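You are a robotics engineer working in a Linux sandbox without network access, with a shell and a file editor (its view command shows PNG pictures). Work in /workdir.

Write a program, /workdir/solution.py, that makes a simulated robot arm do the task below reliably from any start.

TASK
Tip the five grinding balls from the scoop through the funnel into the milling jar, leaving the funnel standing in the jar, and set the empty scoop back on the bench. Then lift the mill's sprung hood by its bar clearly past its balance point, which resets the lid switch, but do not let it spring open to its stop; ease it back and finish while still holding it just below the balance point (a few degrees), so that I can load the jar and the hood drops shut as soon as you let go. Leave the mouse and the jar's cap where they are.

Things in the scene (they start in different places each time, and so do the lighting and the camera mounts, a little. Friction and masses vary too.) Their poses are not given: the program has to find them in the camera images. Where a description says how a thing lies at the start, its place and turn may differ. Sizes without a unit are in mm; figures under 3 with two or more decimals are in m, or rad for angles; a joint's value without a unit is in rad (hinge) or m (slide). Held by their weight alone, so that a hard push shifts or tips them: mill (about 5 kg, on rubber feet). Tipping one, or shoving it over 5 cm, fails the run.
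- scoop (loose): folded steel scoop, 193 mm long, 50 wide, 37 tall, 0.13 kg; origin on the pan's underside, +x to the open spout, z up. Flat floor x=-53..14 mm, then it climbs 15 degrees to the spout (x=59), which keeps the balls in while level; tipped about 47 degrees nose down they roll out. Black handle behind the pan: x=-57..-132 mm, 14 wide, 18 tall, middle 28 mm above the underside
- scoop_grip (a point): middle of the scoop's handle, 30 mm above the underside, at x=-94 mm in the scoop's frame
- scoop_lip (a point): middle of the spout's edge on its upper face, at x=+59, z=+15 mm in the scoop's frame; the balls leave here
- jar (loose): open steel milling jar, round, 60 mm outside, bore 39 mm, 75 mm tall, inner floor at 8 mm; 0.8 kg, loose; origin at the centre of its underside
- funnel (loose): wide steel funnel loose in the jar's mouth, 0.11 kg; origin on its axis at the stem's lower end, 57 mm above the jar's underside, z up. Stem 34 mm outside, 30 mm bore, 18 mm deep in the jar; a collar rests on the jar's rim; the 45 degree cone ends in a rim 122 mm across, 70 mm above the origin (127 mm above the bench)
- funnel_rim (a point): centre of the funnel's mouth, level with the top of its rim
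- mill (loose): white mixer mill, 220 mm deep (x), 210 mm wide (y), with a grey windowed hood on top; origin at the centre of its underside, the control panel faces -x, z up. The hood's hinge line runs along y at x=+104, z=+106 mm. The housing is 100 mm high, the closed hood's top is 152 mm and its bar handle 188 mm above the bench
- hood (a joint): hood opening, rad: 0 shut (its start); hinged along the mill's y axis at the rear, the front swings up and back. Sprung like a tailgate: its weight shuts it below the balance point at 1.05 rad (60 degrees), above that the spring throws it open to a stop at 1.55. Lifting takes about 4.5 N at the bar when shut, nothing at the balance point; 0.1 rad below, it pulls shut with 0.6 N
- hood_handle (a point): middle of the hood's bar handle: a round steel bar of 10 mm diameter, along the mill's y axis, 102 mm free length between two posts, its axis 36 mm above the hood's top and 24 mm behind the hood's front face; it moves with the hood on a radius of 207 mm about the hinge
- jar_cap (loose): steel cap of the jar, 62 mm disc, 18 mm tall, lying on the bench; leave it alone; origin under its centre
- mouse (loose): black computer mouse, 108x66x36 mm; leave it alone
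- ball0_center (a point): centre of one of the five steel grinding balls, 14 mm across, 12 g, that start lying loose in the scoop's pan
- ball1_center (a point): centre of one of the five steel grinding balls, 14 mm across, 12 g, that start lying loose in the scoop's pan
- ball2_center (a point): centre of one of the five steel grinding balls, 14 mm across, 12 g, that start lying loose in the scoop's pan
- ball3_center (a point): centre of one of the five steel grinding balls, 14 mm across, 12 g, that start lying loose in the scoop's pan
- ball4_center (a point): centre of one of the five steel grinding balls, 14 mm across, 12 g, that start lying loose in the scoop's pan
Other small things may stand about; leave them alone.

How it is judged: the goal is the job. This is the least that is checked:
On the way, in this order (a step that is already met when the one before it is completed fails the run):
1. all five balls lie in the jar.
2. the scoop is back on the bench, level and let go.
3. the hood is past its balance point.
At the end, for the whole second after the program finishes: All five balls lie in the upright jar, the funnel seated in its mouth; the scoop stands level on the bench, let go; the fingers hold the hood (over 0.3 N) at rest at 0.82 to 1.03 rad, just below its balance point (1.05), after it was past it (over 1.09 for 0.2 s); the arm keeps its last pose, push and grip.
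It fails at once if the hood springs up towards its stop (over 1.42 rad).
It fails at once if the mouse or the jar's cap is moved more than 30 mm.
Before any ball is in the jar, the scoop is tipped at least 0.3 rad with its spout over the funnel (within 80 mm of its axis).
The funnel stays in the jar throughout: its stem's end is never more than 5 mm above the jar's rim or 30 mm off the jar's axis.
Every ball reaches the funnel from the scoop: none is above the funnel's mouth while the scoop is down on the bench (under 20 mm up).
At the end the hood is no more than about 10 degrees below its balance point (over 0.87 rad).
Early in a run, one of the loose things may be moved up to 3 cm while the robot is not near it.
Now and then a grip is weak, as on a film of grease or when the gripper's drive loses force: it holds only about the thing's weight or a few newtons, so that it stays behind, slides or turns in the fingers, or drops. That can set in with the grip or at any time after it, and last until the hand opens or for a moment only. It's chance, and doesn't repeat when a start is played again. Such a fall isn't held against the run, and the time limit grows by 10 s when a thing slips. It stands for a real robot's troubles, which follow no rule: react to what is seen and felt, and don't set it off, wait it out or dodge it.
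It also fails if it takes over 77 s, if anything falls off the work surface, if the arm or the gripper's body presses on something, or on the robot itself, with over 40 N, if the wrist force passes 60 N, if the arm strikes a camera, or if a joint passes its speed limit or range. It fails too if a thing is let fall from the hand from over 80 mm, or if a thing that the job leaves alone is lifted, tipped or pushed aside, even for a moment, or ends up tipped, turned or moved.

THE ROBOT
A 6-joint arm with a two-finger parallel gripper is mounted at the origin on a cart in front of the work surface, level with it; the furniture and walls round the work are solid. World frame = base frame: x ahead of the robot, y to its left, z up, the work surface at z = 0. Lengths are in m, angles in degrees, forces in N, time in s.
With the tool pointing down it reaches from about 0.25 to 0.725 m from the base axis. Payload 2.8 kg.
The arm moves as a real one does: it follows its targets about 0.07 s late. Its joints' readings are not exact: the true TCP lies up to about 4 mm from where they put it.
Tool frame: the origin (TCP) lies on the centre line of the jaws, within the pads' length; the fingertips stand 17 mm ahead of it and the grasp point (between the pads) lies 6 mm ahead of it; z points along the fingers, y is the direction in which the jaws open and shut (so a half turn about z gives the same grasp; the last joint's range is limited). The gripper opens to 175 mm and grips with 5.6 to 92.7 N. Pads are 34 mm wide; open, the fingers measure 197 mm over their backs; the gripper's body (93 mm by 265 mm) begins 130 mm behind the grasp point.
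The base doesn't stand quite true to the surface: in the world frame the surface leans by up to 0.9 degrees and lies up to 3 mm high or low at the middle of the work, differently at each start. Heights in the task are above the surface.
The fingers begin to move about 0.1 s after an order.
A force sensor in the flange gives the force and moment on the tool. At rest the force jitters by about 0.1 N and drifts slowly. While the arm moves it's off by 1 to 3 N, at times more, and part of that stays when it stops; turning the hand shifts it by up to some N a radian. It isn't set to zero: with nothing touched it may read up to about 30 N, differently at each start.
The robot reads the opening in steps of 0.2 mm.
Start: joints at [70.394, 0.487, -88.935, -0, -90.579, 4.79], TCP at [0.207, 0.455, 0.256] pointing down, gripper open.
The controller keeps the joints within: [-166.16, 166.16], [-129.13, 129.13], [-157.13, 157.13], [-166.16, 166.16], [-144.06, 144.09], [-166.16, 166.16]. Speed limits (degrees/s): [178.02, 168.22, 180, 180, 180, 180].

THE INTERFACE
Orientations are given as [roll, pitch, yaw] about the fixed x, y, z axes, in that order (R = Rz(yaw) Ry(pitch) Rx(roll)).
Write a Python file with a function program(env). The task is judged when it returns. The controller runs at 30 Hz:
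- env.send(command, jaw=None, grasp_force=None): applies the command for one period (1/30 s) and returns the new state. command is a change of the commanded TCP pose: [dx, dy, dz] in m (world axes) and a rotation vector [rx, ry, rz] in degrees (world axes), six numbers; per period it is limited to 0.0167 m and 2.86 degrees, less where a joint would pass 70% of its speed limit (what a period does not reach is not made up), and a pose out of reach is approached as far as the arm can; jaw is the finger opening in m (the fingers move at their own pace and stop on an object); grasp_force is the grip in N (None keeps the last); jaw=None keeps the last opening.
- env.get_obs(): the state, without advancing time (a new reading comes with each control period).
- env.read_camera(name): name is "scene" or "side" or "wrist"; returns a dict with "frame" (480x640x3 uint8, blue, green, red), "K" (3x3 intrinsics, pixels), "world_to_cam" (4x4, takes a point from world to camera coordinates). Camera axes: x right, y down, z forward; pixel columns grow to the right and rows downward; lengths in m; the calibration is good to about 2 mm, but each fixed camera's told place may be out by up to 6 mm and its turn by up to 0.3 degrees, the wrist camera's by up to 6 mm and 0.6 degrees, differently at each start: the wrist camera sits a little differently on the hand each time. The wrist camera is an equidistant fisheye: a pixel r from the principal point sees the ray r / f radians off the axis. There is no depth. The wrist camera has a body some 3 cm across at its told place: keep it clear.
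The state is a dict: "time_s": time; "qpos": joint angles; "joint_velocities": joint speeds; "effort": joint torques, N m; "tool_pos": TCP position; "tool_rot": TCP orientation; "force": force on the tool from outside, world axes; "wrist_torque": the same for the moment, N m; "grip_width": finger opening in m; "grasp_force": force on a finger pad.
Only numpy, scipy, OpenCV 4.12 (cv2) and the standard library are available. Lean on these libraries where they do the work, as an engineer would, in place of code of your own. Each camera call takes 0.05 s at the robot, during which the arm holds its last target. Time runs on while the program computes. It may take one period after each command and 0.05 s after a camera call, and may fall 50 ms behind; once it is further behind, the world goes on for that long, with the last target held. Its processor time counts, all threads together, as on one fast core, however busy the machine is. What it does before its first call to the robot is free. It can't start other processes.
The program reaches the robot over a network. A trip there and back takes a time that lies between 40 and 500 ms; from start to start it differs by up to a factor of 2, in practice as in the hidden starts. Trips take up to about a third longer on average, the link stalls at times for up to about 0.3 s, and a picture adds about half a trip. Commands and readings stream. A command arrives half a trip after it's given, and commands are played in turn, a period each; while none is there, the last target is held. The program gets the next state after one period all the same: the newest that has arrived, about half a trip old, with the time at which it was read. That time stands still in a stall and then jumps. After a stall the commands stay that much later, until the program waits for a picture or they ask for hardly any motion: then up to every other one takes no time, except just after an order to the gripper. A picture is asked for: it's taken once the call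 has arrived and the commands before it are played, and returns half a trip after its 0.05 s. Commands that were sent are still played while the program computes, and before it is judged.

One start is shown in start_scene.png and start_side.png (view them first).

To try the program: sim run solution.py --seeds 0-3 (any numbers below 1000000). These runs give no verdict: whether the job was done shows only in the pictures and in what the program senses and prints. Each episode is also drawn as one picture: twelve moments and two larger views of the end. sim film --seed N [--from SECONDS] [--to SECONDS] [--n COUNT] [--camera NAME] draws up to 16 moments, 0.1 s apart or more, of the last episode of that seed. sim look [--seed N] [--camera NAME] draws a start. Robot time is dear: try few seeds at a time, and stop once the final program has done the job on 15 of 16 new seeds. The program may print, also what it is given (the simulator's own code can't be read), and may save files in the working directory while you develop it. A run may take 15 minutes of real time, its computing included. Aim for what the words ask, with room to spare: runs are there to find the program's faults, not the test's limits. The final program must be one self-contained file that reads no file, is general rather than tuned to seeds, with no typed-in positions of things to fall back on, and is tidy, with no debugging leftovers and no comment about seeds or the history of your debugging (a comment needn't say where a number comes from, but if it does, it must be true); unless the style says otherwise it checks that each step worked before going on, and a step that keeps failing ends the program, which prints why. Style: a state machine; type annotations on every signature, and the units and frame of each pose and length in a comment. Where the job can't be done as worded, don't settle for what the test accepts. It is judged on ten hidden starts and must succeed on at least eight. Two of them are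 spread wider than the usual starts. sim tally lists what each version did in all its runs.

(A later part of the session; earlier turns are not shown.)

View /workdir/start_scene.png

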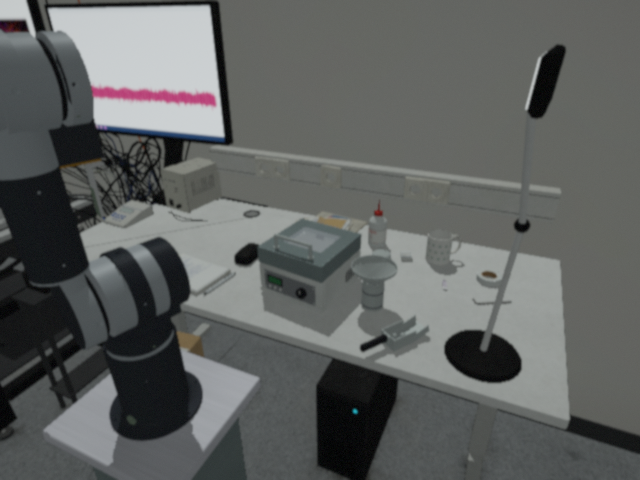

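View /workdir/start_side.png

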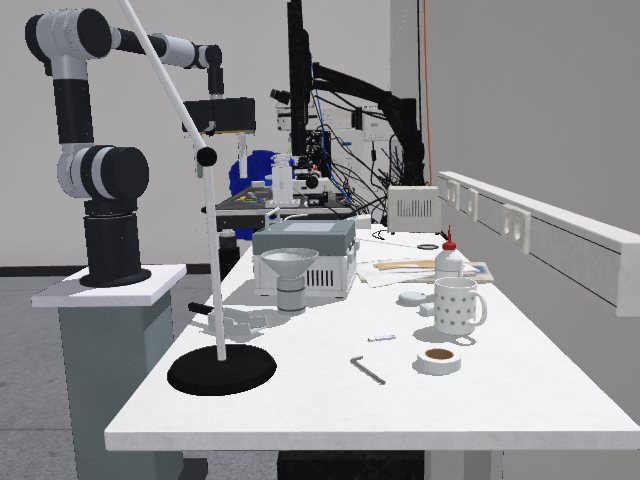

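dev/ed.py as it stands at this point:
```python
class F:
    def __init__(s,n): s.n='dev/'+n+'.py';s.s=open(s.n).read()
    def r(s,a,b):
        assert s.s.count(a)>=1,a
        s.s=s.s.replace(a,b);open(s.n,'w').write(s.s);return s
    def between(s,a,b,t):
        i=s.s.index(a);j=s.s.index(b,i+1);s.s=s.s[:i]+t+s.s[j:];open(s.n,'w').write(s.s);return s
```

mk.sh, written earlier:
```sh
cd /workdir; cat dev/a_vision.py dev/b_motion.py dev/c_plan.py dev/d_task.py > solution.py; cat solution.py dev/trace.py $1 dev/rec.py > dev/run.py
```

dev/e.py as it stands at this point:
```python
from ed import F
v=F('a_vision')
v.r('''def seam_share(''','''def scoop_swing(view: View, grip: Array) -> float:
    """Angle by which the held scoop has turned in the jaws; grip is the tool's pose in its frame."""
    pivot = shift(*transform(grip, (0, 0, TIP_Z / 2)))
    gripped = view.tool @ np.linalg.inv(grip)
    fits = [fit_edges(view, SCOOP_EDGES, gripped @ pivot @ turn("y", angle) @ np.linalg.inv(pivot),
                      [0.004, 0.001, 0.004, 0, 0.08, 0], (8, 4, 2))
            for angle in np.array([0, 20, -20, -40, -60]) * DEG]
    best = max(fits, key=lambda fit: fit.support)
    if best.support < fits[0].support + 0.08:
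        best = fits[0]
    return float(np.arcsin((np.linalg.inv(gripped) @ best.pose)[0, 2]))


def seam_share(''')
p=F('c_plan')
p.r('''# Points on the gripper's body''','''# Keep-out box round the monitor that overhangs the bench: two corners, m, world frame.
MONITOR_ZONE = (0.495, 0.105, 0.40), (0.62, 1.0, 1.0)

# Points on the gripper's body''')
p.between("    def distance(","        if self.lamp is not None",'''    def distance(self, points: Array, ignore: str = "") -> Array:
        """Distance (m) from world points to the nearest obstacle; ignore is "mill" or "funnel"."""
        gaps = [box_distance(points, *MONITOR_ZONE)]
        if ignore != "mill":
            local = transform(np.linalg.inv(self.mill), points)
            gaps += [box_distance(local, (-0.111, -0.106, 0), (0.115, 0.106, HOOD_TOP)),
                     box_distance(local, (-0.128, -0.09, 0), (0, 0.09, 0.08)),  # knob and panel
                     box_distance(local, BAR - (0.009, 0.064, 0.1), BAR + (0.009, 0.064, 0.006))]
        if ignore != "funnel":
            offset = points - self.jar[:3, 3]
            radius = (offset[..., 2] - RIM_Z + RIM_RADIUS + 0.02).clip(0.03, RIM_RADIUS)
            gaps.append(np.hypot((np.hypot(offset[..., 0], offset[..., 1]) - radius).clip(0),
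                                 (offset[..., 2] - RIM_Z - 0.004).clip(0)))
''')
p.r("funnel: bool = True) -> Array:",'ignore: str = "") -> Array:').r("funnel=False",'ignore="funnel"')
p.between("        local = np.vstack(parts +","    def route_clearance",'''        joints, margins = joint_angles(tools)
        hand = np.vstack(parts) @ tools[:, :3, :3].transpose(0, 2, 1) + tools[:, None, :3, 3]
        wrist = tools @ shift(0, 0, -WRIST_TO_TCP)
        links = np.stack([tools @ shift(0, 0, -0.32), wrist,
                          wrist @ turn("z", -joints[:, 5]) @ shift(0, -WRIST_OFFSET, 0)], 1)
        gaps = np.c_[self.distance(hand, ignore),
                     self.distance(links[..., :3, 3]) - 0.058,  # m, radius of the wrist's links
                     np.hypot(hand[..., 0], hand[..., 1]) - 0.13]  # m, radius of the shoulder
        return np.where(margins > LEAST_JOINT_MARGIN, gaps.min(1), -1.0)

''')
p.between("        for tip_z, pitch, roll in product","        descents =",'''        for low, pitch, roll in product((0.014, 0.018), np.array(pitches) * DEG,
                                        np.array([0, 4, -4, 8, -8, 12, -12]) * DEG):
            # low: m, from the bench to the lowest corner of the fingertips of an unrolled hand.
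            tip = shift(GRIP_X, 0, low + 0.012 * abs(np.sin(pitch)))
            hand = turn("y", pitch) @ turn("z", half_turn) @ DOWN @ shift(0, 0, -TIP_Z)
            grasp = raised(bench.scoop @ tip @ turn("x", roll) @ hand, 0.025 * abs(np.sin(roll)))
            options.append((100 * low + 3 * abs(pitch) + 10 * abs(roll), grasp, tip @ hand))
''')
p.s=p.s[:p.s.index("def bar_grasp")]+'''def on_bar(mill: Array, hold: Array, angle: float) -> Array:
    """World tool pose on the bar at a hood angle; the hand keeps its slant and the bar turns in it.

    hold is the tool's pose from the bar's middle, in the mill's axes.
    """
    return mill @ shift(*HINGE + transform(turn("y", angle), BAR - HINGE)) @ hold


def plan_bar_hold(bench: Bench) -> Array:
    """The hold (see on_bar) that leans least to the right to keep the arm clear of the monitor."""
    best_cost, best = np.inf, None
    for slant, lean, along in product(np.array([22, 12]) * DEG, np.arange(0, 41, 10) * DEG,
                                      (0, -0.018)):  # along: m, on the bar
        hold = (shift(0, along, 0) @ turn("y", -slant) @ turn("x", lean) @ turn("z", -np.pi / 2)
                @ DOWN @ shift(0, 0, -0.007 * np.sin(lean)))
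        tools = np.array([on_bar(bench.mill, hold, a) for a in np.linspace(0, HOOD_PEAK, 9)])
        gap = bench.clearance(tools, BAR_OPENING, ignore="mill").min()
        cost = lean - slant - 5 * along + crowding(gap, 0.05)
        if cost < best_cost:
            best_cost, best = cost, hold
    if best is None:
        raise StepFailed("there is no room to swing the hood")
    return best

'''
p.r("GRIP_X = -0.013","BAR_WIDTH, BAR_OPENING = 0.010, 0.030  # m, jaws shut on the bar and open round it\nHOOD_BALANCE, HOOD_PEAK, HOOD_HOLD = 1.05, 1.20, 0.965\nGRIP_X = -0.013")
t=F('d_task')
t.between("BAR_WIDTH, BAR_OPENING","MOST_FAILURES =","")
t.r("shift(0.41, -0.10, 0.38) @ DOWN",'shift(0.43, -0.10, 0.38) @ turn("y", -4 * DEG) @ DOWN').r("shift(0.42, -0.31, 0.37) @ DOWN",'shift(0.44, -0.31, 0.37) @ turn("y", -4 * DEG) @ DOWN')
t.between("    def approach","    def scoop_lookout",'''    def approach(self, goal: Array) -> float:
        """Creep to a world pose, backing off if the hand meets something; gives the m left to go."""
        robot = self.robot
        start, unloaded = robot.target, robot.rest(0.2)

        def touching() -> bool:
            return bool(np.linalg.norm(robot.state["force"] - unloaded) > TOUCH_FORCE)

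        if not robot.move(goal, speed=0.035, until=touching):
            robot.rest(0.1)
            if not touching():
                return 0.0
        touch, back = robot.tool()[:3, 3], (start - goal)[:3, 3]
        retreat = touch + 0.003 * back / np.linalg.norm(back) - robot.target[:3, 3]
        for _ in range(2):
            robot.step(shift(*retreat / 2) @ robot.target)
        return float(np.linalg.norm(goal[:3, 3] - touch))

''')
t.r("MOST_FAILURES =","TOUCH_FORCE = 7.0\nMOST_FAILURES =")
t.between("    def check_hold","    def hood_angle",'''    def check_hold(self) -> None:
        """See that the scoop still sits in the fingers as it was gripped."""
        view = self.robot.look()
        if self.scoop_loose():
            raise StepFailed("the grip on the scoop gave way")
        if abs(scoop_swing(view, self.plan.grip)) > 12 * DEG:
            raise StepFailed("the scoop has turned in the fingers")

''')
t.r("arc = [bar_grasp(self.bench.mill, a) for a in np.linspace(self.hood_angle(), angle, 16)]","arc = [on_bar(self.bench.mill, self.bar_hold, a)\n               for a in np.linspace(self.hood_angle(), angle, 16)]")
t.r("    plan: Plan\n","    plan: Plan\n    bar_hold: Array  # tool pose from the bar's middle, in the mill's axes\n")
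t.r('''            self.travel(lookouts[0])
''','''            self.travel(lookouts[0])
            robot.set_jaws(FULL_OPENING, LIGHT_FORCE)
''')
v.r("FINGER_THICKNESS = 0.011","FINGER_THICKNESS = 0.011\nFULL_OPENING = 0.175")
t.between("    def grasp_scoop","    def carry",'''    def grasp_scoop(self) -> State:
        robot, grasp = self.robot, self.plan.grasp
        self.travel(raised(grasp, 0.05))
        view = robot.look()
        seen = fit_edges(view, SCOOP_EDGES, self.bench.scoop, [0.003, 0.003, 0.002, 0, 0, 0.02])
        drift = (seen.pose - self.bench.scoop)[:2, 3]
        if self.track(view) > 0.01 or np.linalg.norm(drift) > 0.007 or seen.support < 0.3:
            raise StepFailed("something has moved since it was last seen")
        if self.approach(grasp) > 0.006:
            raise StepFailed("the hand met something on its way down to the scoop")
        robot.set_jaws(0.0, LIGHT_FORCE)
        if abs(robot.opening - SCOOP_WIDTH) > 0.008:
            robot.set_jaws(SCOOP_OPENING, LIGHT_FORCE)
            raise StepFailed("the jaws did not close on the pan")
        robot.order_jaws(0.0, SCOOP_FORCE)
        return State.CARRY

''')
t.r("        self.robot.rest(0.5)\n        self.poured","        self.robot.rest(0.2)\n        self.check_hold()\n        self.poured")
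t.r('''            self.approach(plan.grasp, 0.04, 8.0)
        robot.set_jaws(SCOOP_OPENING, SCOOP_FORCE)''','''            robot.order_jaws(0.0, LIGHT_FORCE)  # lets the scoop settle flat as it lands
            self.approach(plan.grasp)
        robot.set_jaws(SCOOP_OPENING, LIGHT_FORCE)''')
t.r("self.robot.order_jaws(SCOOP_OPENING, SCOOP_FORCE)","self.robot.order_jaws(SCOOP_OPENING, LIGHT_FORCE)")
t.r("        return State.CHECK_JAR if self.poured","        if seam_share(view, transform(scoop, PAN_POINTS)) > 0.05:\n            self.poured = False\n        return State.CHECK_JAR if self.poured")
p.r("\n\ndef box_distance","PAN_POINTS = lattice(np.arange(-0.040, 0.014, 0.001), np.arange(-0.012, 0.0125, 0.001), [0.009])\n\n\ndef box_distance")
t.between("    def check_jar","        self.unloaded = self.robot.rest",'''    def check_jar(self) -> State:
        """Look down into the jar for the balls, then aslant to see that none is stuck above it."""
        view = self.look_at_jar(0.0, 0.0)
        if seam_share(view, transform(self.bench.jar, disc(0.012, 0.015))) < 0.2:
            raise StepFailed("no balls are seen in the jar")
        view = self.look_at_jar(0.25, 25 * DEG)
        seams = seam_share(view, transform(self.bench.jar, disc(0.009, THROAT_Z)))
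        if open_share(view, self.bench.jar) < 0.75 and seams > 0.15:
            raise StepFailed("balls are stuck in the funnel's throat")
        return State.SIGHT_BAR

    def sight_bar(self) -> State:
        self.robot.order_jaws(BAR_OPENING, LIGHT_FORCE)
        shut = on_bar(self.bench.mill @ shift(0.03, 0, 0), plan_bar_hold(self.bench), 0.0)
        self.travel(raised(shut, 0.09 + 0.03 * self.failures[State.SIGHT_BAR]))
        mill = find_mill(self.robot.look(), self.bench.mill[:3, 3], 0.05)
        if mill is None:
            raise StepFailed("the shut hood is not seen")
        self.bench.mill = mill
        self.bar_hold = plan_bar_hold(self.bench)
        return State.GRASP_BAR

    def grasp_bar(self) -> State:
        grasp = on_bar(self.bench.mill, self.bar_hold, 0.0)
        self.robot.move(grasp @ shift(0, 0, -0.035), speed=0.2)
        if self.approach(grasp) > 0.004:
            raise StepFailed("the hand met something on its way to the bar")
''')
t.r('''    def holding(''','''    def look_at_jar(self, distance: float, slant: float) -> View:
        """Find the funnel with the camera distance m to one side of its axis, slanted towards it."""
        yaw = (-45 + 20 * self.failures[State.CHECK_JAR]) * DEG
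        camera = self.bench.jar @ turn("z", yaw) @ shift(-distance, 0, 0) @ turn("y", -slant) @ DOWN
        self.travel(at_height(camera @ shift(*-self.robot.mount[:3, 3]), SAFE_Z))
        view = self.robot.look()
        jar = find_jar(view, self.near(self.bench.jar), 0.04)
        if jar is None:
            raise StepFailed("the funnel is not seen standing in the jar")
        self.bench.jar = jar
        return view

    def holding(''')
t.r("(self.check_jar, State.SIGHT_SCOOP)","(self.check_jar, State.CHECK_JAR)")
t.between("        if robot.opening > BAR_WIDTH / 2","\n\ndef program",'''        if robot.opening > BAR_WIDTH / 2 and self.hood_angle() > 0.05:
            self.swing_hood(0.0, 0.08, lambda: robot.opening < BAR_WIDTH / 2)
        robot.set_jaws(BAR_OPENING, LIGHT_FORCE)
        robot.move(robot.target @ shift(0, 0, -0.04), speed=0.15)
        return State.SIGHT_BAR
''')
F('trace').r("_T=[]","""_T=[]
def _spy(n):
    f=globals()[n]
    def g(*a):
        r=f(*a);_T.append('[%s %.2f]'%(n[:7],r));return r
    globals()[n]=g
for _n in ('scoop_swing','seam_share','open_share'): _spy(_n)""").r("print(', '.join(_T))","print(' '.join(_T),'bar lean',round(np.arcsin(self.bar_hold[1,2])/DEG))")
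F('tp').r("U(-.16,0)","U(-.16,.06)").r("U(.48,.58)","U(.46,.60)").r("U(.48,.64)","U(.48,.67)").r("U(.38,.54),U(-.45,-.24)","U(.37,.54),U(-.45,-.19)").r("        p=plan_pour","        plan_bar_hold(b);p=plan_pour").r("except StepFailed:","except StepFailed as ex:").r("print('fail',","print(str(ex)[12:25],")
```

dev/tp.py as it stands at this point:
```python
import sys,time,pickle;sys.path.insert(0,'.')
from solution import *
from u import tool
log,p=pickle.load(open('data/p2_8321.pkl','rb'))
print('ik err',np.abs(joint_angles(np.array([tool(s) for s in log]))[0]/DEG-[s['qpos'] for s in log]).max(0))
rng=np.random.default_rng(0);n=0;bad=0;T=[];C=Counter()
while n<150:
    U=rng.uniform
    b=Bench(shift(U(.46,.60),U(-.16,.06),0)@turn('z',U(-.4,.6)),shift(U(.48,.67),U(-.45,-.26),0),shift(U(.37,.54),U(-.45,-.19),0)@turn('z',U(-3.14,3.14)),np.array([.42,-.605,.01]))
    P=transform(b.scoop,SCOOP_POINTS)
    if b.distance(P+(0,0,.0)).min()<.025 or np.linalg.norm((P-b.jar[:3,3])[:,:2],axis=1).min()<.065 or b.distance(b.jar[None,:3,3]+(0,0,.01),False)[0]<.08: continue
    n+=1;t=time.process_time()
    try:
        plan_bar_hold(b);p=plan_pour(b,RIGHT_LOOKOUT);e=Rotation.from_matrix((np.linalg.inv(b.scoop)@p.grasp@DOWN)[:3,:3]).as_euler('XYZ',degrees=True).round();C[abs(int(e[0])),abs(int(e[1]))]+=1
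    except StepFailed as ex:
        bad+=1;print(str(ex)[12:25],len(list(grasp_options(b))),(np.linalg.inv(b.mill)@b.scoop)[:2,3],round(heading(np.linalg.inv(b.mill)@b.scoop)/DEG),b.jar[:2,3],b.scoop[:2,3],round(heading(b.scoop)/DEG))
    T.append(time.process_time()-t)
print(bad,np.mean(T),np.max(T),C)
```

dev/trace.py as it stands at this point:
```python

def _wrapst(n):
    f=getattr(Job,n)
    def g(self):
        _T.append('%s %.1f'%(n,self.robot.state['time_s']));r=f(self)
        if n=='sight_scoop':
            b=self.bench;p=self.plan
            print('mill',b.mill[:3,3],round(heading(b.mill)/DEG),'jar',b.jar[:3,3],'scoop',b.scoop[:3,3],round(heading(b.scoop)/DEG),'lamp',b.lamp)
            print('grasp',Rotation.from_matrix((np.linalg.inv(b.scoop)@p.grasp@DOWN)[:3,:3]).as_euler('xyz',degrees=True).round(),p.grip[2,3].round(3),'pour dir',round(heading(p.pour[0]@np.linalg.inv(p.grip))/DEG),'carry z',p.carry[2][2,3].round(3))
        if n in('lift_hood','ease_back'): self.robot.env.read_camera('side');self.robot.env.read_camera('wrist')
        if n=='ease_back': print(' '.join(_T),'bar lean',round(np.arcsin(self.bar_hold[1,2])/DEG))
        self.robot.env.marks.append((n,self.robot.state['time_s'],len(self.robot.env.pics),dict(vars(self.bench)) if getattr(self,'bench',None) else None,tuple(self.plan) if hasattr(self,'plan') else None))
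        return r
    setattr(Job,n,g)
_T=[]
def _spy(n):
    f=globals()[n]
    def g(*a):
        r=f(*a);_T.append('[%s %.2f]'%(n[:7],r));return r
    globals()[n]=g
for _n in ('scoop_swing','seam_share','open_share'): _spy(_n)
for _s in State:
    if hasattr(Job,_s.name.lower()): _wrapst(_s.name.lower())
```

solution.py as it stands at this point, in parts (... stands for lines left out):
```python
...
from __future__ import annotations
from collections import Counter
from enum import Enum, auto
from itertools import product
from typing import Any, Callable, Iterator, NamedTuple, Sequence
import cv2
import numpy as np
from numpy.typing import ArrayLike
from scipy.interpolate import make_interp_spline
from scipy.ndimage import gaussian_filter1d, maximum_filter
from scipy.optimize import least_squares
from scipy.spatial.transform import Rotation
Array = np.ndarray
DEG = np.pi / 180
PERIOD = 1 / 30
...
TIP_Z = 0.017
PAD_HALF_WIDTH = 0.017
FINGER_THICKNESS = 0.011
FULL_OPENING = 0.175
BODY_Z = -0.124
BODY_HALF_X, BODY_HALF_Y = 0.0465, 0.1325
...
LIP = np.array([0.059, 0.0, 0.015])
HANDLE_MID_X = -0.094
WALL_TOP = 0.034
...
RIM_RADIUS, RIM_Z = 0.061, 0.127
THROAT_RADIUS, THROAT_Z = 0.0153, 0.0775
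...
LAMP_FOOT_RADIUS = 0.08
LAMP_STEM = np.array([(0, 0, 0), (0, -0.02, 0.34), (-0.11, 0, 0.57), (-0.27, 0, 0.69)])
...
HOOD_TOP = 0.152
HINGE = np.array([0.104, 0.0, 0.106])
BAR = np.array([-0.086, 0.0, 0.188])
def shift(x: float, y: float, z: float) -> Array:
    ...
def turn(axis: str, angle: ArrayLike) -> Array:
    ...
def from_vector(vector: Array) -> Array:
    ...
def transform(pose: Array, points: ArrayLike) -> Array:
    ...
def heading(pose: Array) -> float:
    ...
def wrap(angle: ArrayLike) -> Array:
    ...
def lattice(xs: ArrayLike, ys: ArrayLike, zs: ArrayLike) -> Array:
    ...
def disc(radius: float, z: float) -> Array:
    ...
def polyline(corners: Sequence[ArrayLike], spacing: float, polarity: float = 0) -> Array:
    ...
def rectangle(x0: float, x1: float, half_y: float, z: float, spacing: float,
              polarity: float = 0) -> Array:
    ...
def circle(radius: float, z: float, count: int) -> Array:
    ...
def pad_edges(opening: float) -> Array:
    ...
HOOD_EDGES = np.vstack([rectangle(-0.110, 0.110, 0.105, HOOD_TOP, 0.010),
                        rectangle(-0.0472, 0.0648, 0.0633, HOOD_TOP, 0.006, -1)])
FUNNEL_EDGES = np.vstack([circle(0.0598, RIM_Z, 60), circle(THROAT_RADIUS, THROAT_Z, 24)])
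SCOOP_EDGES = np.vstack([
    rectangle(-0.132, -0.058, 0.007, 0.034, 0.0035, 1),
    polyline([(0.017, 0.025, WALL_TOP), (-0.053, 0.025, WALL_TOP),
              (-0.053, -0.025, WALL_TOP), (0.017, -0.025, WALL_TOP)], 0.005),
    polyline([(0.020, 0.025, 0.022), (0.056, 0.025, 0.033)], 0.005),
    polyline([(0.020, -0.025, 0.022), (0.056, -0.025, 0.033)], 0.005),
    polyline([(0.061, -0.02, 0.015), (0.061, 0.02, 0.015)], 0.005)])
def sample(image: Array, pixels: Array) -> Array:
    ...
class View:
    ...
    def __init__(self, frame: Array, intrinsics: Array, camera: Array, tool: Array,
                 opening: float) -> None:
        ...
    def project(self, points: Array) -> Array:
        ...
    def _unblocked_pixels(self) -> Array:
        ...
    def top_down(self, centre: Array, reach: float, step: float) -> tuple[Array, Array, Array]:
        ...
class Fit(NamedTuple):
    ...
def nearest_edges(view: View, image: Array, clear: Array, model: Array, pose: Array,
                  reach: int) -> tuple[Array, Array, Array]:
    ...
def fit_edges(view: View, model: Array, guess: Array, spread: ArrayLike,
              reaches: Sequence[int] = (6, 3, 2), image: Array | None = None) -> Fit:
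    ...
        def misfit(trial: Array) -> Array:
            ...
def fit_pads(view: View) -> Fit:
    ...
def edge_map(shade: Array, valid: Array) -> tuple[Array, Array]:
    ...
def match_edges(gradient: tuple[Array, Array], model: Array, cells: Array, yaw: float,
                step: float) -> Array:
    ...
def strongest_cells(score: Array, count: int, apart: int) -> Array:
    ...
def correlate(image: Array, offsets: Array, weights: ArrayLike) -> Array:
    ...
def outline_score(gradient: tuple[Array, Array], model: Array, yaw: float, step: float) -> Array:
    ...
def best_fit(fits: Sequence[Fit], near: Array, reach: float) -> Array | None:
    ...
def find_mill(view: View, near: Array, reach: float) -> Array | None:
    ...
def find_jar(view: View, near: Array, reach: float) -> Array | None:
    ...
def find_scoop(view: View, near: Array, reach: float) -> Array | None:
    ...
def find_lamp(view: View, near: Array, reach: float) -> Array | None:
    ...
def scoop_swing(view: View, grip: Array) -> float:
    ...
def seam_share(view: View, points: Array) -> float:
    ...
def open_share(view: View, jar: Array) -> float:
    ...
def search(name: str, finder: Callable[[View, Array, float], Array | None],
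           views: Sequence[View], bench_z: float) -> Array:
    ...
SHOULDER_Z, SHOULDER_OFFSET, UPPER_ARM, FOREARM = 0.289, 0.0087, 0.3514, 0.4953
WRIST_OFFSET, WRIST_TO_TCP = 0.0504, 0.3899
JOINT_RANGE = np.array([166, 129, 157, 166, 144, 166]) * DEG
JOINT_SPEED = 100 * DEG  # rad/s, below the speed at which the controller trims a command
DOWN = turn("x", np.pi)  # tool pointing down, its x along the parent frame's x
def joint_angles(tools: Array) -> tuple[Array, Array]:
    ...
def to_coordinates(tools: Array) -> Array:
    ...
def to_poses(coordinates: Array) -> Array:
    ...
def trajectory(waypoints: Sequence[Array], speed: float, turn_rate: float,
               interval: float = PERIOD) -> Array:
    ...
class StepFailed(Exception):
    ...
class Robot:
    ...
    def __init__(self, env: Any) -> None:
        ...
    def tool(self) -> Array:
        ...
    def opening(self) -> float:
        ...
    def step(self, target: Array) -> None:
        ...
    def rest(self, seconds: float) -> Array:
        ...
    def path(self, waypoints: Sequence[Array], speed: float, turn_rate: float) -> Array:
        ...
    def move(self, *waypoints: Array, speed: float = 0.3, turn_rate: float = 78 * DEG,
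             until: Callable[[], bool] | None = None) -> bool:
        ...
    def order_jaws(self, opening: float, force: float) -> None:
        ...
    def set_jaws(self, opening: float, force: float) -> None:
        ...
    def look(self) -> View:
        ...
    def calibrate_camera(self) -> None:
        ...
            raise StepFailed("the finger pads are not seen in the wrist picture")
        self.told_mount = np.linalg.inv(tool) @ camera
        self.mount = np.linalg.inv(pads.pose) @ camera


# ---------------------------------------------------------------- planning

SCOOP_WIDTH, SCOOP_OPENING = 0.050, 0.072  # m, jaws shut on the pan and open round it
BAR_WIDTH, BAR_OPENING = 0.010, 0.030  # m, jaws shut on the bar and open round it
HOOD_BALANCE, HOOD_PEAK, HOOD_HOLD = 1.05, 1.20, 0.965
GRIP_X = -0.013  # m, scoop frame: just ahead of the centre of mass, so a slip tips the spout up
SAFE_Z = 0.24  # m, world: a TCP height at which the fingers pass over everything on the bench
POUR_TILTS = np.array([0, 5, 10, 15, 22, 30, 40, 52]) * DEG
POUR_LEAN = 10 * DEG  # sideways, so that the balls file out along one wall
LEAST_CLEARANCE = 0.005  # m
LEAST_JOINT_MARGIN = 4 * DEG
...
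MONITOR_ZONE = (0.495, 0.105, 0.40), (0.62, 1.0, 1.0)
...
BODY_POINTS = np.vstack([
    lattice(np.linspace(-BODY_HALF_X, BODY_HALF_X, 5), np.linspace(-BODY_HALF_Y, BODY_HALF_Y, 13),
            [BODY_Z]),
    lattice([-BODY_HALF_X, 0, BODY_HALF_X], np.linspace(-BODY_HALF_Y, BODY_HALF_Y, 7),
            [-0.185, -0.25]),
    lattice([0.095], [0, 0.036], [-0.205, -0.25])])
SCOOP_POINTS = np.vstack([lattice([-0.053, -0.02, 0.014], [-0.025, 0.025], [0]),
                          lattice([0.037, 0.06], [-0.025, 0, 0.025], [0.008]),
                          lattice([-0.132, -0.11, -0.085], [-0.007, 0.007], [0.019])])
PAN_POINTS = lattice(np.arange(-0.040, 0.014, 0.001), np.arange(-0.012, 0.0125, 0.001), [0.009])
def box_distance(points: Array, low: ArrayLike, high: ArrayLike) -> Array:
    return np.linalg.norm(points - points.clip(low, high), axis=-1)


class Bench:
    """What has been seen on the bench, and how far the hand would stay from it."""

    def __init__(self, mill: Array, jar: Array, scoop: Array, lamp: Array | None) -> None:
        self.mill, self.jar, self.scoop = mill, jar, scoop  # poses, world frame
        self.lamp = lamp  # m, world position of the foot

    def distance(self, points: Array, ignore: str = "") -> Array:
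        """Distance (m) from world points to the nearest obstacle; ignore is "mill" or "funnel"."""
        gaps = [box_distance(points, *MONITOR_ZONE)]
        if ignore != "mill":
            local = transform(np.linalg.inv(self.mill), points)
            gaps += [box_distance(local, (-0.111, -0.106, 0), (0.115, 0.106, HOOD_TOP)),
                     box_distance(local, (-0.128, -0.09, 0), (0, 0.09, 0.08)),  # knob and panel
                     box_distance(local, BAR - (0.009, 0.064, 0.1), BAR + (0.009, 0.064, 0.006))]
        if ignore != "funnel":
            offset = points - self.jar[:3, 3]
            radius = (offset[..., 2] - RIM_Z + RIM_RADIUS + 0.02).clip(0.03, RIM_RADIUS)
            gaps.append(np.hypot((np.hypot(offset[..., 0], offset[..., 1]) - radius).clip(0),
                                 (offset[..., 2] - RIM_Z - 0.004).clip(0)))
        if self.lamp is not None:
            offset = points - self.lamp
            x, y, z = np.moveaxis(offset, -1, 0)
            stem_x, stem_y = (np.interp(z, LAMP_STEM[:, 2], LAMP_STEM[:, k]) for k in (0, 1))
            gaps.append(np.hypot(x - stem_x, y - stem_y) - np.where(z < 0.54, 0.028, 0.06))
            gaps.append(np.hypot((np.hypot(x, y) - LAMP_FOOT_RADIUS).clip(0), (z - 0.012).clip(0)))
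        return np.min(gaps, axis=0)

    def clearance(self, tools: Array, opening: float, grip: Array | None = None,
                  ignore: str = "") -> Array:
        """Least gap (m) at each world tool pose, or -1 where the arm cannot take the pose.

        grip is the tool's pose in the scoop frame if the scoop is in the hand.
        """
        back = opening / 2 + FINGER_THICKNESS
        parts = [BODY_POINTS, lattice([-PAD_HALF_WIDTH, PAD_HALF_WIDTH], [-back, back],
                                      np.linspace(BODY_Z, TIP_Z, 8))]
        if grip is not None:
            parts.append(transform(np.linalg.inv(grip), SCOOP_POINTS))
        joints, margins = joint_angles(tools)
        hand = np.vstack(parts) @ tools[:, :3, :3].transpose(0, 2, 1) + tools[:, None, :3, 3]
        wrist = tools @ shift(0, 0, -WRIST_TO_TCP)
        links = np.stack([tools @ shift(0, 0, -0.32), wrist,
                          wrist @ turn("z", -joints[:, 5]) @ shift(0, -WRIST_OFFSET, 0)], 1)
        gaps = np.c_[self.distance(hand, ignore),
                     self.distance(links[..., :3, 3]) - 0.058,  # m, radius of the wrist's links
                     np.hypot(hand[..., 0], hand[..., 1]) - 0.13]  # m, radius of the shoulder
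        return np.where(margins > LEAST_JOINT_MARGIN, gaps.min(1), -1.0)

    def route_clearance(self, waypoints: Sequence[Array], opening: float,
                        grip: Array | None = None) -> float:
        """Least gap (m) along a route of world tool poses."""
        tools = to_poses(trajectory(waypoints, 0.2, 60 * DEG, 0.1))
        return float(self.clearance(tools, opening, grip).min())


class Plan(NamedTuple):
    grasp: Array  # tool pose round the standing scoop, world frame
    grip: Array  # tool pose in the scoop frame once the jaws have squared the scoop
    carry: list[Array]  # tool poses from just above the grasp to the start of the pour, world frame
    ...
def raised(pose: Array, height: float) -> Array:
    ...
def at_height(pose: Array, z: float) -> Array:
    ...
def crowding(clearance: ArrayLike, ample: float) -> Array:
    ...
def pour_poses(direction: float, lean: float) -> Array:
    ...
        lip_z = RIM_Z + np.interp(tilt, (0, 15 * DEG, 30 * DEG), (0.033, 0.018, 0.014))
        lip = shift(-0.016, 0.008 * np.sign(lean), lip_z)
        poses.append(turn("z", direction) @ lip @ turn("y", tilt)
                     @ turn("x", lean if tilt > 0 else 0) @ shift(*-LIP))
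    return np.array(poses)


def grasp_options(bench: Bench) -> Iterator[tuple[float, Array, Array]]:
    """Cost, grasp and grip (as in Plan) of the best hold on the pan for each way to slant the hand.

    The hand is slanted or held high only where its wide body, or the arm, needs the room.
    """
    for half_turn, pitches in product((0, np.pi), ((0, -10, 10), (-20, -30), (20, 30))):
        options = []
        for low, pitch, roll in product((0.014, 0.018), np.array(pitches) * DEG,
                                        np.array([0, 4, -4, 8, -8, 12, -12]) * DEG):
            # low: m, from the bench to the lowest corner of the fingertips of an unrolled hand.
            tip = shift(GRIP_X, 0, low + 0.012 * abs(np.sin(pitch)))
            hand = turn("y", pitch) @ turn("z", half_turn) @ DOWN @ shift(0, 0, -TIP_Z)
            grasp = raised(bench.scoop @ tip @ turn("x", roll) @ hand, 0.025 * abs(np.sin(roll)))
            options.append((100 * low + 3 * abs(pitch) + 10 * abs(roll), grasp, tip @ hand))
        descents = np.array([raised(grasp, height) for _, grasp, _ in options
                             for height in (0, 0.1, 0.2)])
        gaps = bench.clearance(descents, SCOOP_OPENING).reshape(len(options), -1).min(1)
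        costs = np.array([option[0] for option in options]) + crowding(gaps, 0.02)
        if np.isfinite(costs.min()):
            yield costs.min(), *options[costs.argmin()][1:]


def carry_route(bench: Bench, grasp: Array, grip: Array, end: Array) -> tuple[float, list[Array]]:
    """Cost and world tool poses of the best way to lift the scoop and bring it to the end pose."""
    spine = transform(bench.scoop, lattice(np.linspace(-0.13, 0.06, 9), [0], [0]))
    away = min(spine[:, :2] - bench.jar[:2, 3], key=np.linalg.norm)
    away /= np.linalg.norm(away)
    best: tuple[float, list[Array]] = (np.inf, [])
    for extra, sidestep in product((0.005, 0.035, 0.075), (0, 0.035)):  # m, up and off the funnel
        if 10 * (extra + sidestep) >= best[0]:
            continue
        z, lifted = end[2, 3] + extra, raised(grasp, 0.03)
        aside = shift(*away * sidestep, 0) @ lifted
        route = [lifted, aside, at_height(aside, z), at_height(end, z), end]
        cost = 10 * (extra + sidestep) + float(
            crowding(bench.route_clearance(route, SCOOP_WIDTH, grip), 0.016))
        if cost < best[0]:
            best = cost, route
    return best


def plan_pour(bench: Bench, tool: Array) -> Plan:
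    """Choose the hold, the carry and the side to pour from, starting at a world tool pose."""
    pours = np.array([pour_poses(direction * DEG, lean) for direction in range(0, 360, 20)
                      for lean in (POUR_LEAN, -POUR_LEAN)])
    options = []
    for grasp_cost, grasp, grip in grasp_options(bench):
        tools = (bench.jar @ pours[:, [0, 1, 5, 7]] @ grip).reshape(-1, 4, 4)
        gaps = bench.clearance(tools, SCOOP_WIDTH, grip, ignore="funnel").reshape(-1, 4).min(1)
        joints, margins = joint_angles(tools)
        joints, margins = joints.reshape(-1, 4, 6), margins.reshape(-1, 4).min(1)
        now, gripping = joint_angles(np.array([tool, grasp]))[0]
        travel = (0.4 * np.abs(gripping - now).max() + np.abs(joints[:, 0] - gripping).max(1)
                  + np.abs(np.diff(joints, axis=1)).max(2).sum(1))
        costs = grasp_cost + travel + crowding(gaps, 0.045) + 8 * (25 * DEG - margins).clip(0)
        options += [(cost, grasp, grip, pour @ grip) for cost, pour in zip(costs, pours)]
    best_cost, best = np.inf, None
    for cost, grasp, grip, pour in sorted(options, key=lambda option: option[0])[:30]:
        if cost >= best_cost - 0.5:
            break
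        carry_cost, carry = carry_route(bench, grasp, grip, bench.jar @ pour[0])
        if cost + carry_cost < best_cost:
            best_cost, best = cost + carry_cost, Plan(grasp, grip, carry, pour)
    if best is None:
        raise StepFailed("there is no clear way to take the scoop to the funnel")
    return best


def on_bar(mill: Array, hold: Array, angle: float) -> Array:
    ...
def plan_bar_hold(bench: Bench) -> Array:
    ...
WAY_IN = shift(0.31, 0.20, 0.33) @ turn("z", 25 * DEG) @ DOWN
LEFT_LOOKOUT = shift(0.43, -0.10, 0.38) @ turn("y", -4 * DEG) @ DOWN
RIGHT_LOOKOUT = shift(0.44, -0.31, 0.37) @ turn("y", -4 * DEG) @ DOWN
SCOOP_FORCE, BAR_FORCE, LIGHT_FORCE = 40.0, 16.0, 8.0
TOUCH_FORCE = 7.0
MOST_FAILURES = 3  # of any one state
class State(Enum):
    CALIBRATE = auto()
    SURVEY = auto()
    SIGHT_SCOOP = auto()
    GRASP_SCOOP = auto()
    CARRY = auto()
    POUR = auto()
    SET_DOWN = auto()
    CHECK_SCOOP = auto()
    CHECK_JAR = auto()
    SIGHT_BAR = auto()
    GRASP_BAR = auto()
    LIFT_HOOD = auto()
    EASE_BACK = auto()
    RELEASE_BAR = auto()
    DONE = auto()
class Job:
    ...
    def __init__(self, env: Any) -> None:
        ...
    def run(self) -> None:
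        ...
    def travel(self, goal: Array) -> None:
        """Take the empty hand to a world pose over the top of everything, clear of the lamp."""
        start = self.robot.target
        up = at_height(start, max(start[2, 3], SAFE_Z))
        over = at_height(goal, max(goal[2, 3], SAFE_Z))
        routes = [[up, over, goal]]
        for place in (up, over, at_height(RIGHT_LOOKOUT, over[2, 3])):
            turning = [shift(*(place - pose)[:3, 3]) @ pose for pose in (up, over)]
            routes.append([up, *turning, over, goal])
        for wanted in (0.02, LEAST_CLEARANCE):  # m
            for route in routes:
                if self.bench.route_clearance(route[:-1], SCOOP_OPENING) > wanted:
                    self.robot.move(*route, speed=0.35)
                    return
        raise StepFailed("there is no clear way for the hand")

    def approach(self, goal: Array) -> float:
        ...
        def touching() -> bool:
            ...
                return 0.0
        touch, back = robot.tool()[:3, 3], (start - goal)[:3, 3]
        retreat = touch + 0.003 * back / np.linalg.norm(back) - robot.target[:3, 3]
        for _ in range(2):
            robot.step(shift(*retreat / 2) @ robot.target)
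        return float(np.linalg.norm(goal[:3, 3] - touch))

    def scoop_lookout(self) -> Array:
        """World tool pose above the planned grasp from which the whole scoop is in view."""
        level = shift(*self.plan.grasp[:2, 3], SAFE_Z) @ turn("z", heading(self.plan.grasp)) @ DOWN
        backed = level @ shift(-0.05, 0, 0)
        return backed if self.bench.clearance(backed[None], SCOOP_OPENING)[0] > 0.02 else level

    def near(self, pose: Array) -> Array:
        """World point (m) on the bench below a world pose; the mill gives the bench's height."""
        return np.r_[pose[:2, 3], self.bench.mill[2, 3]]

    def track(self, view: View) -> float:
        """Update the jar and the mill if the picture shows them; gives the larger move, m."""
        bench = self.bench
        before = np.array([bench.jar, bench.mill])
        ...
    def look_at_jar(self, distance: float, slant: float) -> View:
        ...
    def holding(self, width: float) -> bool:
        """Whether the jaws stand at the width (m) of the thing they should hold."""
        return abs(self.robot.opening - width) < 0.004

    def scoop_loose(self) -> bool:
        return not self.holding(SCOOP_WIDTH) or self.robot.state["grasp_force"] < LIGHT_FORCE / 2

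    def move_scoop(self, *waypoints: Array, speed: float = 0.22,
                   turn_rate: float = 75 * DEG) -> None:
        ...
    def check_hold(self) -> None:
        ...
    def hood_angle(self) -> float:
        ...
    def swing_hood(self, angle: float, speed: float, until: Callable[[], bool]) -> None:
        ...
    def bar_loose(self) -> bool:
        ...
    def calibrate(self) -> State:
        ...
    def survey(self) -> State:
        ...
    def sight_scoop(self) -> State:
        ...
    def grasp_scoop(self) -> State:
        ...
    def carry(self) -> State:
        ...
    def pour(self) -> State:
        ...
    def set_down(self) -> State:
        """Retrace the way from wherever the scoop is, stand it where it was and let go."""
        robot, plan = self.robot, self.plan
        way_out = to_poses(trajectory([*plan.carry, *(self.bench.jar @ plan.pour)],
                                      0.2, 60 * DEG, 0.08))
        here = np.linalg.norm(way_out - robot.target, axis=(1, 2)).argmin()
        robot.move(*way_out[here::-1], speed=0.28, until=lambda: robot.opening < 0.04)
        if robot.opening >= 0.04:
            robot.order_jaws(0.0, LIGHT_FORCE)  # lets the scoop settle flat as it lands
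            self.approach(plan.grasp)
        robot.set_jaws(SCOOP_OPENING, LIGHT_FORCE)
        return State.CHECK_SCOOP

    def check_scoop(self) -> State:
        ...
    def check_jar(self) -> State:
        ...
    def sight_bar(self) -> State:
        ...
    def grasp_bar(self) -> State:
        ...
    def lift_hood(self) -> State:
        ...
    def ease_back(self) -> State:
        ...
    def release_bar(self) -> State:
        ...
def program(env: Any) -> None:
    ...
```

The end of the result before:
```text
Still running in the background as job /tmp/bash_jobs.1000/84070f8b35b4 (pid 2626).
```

```bash
J=/tmp/bash_jobs.1000/84070f8b35b4; cat $J/stdout $J/stderr $J/rc; ps aux --sort=-%cpu | head -8
```

```text
USER       PID %CPU %MEM    VSZ   RSS TTY      STAT START   TIME COMMAND
root        11  0.0  0.0      0     0 ?        I    Jan05   0:02 [kworker/0:1-mm_percpu_wq]
root        15  0.0  0.0      0     0 ?        I    Jan05   0:02 [rcu_preempt]
cat: /tmp/bash_jobs.1000/84070f8b35b4/rc: No such file or directory
```

```bash
kill -- -$(cat /tmp/bash_jobs.1000/84070f8b35b4/pid); cd /workdir; sed -i 's/,False)/,"funnel")/' dev/tp.py; OMP_NUM_THREADS=1 timeout 200 python3 dev/tp.py
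```

```text
ik err [0.0091 0.0178 0.0168 0.0012 0.0069 0.0101]
clear way to  0 [-0.2703 -0.2151] -141 [ 0.4805 -0.2871] [ 0.3757 -0.2603] -117
clear way to  0 [-0.0954 -0.2654] 106 [ 0.497 -0.344] [ 0.4059 -0.3406] 94
clear way to  4 [-0.097  -0.3064] -102 [ 0.6353 -0.439 ] [ 0.3771 -0.4275] -117
clear way to  0 [ 0.1831 -0.3761] -124 [ 0.5035 -0.2663] [ 0.5316 -0.3628] -143
4 0.09384186782666662 0.16637742600000038 Counter({(0, 0): 76, (0, 20): 43, (0, 10): 8, (4, 0): 7, (4, 20): 5, (4, 10): 3, (12, 20): 2, (8, 0): 1, (0, 30): 1})
```

```bash
cd /workdir; cat > dev/e.py <<'E'
from ed import F
p=F('c_plan')
p.between("SCOOP_WIDTH, SCOOP_OPENING =","BAR_WIDTH, BAR_OPENING","PAN_WIDTH, HANDLE_WIDTH = 0.050, 0.014  # m\nJAW_PLAY = 0.022  # m, by which the open jaws are wider than the part of the scoop they go round\n")
p.between("GRIP_X =","SAFE_Z =",'''# Places to hold the scoop: x in its frame (m), width there (m) and cost. The first is just ahead
# of the centre of mass: the weight has little leverage there and tends to tip the spout up.
SCOOP_HOLDS = ((-0.013, PAN_WIDTH, 0.0), (-0.033, PAN_WIDTH, 2.0),
               (-0.080, HANDLE_WIDTH, 4.0), (-0.110, HANDLE_WIDTH, 5.0))
''')
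p.r('''    carry: list[Array]  #''','''    width: float  # m, of the scoop where it is held
    carry: list[Array]  #''')
p.between("def grasp_options","def carry_route",'''def grasp_options(bench: Bench, x: float, width: float) -> Iterator[tuple[float, Array, Array]]:
    """Cost, grasp and grip (as in Plan) of the best hold at x for each way to slant the hand.

    x (scoop frame) and width are in m. The hand is slanted or held high only where its wide
    body, or the arm, needs the room.
    """
    for half_turn, pitches in product((0, np.pi), ((0, -10, 10), (-20, -30), (20, 30))):
        options = []
        for tip_z, pitch, roll in product((0.014, 0.018), np.array(pitches) * DEG,  # m, scoop frame
                                          np.array([0, 4, -4, 8, -8, 12, -12]) * DEG):
            tip = shift(x, 0, tip_z + 0.012 * abs(np.sin(pitch)))
            hand = turn("y", pitch) @ turn("z", half_turn) @ DOWN @ shift(0, 0, -TIP_Z)
            rise = width / 2 * abs(np.sin(roll))  # m, keeps the lower finger off the bench
            grasp = raised(bench.scoop @ tip @ turn("x", roll) @ hand, rise)
            options.append((100 * tip_z + 3 * abs(pitch) + 10 * abs(roll), grasp, tip @ hand))
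        descents = np.array([raised(grasp, height) for _, grasp, _ in options
                             for height in (0, 0.1, 0.2)])
        gaps = bench.clearance(descents, width + JAW_PLAY).reshape(len(options), -1).min(1)
        costs = np.array([option[0] for option in options]) + crowding(gaps, 0.02)
        if np.isfinite(costs.min()):
            yield costs.min(), *options[costs.argmin()][1:]


''')
p.r("def carry_route(bench: Bench, grasp: Array, grip: Array, end: Array) -> tuple[float, list[Array]]:","def carry_route(bench: Bench, grasp: Array, grip: Array, width: float,\n                end: Array) -> tuple[float, list[Array]]:").r("route, SCOOP_WIDTH, grip","route, width, grip")
p.between("def plan_pour","def on_bar",'''def best_pour(bench: Bench, tool: Array, x: float, width: float) -> tuple[float, Plan | None]:
    """Cheapest plan from a world tool pose with the scoop held at x, where it is width wide (m)."""
    pours = np.array([pour_poses(direction * DEG, lean) for direction in range(0, 360, 20)
                      for lean in (POUR_LEAN, -POUR_LEAN)])
    options = []
    for grasp_cost, grasp, grip in grasp_options(bench, x, width):
        tools = (bench.jar @ pours[:, [0, 1, 5, 7]] @ grip).reshape(-1, 4, 4)
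        gaps = bench.clearance(tools, width, grip, ignore="funnel").reshape(-1, 4).min(1)
        joints, margins = joint_angles(tools)
        joints, margins = joints.reshape(-1, 4, 6), margins.reshape(-1, 4).min(1)
        now, gripping = joint_angles(np.array([tool, grasp]))[0]
        travel = (0.4 * np.abs(gripping - now).max() + np.abs(joints[:, 0] - gripping).max(1)
                  + np.abs(np.diff(joints, axis=1)).max(2).sum(1))
        costs = grasp_cost + travel + crowding(gaps, 0.045) + 8 * (25 * DEG - margins).clip(0)
        options += [(cost, grasp, grip, pour @ grip) for cost, pour in zip(costs, pours)]
    best_cost, best = np.inf, None
    for cost, grasp, grip, pour in sorted(options, key=lambda option: option[0])[:20]:
        if cost >= best_cost - 0.5:
            break
        carry_cost, carry = carry_route(bench, grasp, grip, width, bench.jar @ pour[0])
        if cost + carry_cost < best_cost:
            best_cost, best = cost + carry_cost, Plan(grasp, grip, width, carry, pour)
    return best_cost, best


def plan_pour(bench: Bench, tool: Array) -> Plan:
    """Choose the hold, the carry and the side to pour from, starting at a world tool pose."""
    best_cost, best = np.inf, None
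    for x, width, hold_cost in SCOOP_HOLDS:
        if best_cost < hold_cost + 3.0:  # no plan costs much less than 3 on top of its hold
            break
        cost, plan = best_pour(bench, tool, x, width)
        if hold_cost + cost < best_cost:
            best_cost, best = hold_cost + cost, plan
    if best is None:
        raise StepFailed("there is no clear way to take the scoop to the funnel")
    return best


''')
t=F('d_task')
t.r("route[:-1], SCOOP_OPENING","route[:-1], PAN_WIDTH + JAW_PLAY")
t.between("    def scoop_lookout","    def near",'''    def scoop_lookout(self) -> Array:
        """World tool pose, turned as for the grasp, from which the whole scoop is in view."""
        middle = transform(self.bench.scoop, (-0.035, 0, 0))
        level = shift(*middle[:2], SAFE_Z) @ turn("z", heading(self.plan.grasp)) @ DOWN
        options = np.array([level @ shift(-back, aside, 0) for aside in (0, 0.04, -0.04)
                            for back in (0.055, 0.025, 0.09, 0.0, 0.13)])  # m, tool frame
        return options[self.bench.clearance(options, PAN_WIDTH + JAW_PLAY).clip(max=0.025).argmax()]

''')
t.r("        return not self.holding(SCOOP_WIDTH) or self.robot.state[\"grasp_force\"] < LIGHT_FORCE / 2","        return (not self.holding(self.plan.width)\n                or self.robot.state[\"grasp_force\"] < LIGHT_FORCE / 2)\n\n    def scoop_lost(self) -> bool:\n        return self.robot.opening < 0.7 * self.plan.width")
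t.r("        self.robot.order_jaws(SCOOP_OPENING, LIGHT_FORCE)","        self.robot.order_jaws(PAN_WIDTH + JAW_PLAY, LIGHT_FORCE)")
t.r("        self.travel(raised(grasp, 0.05))","        robot.order_jaws(self.plan.width + JAW_PLAY, LIGHT_FORCE)\n        self.travel(raised(grasp, 0.05))")
t.r("SCOOP_WIDTH","self.plan.width").r("SCOOP_OPENING","self.plan.width + JAW_PLAY")
t.r("until=lambda: robot.opening < 0.04","until=self.scoop_lost").r("if robot.opening >= 0.04:","if not self.scoop_lost():")
t.r("abs(self.robot.opening - width) < 0.004","-0.004 < self.robot.opening - width < 0.006")
t.r('''        if self.track(view) > 0.01 or np.linalg.norm(drift) > 0.007 or seen.support < 0.3:
''','''        unseen = seen.support < 0.3 and self.plan.width == PAN_WIDTH  # the hand hides the handle
        if self.track(view) > 0.01 or np.linalg.norm(drift) > 0.007 or unseen:
''')
F('tp').r("len(list(grasp_options(b))),","").r("C[abs(int(e[0])),abs(int(e[1]))]","C[p.width,abs(int(e[0])),abs(int(e[1]))]")
F('trace').r("p.grip[2,3].round(3)","p.grip[:3,3].round(3)")
E
python3 dev/e.py; sh dev/mk.sh; OMP_NUM_THREADS=1 timeout 200 python3 dev/tp.py && timeout 2400 sim run dev/run.py --seeds 4,6,9
```

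```text
ik err [0.0091 0.0178 0.0168 0.0012 0.0069 0.0101]
0 0.13934467193333344 0.37376777599999933 Counter({(0.05, 0, 0): 77, (0.05, 0, 20): 43, (0.05, 0, 10): 8, (0.05, 4, 0): 7, (0.05, 4, 20): 5, (0.014, 0, 0): 3, (0.05, 4, 10): 3, (0.05, 8, 0): 2, (0.05, 12, 20): 1, (0.05, 0, 30): 1})
seed 4: ran (5.87 s, 0.78 s of it while the program computed)
  peaks (forces smoothed over 0.04 s; joint_speed as a share of its limit): {'wrist_N': 2.89, 'joint_speed': 0.37}
  printed:
    tag 20706
    4.3 s, SIGHT_SCOOP failed: there is no clear way to take the scoop to the funnel
    4.3 s, SURVEY failed: there is no clear way for the hand
    4.3 s, SURVEY failed: there is no clear way for the hand
    4.3 s, SURVEY failed: there is no clear way for the hand
    Stopping: SURVEY keeps failing.
seed 6: ran (6.0 s, 0.84 s of it while the program computed)
  peaks (forces smoothed over 0.04 s; joint_speed as a share of its limit): {'wrist_N': 7.08, 'joint_speed': 0.38}
  printed:
    tag 9230
    4.4 s, SIGHT_SCOOP failed: there is no clear way to take the scoop to the funnel
    4.4 s, SURVEY failed: there is no clear way for the hand
    4.4 s, SURVEY failed: there is no clear way for the hand
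    4.4 s, SURVEY failed: there is no clear way for the hand
    Stopping: SURVEY keeps failing.
seed 9: ran (43.5 s, 1.22 s of it while the program computed)
  peaks (forces smoothed over 0.04 s; joint_speed as a share of its limit): {'wrist_N': 12.28, 'joint_speed': 0.54}
  printed:
    tag 9186
    mill [ 0.56   -0.0702 -0.0062] 4 jar [ 0.6496 -0.2834 -0.0061] scoop [ 0.431  -0.3772 -0.006 ] 169 lamp [ 0.4288 -0.6032  0.01  ]
    grasp [ -0.   0. 180.] [-0.013 -0.     0.031] pour dir 60 carry z 0.175
    calibrate 0.0 survey 2.0 sight_scoop 3.8 grasp_scoop 5.7 carry 10.2 [scoop_s -0.14] [scoop_s -0.15] pour 14.3 [scoop_s -0.00] set_down 19.4 check_scoop 24.6 [seam_sh 0.00] check_jar 26.1 [seam_sh 0.51] [seam_sh 0.04] [open_sh 1.00] sight_bar 29.1 grasp_bar 30.7 lift_hood 34.1 ease_back 39.4 bar lean 0
    Done: balls poured, scoop set down, hood held at 0.97 rad.
seed 4 drawn, picture: /workdir/pics/film_16_4.png
seed 6 drawn, picture: /workdir/pics/film_16_6.png
seed 9 drawn, picture: /workdir/pics/film_16_9.png
3 run
```

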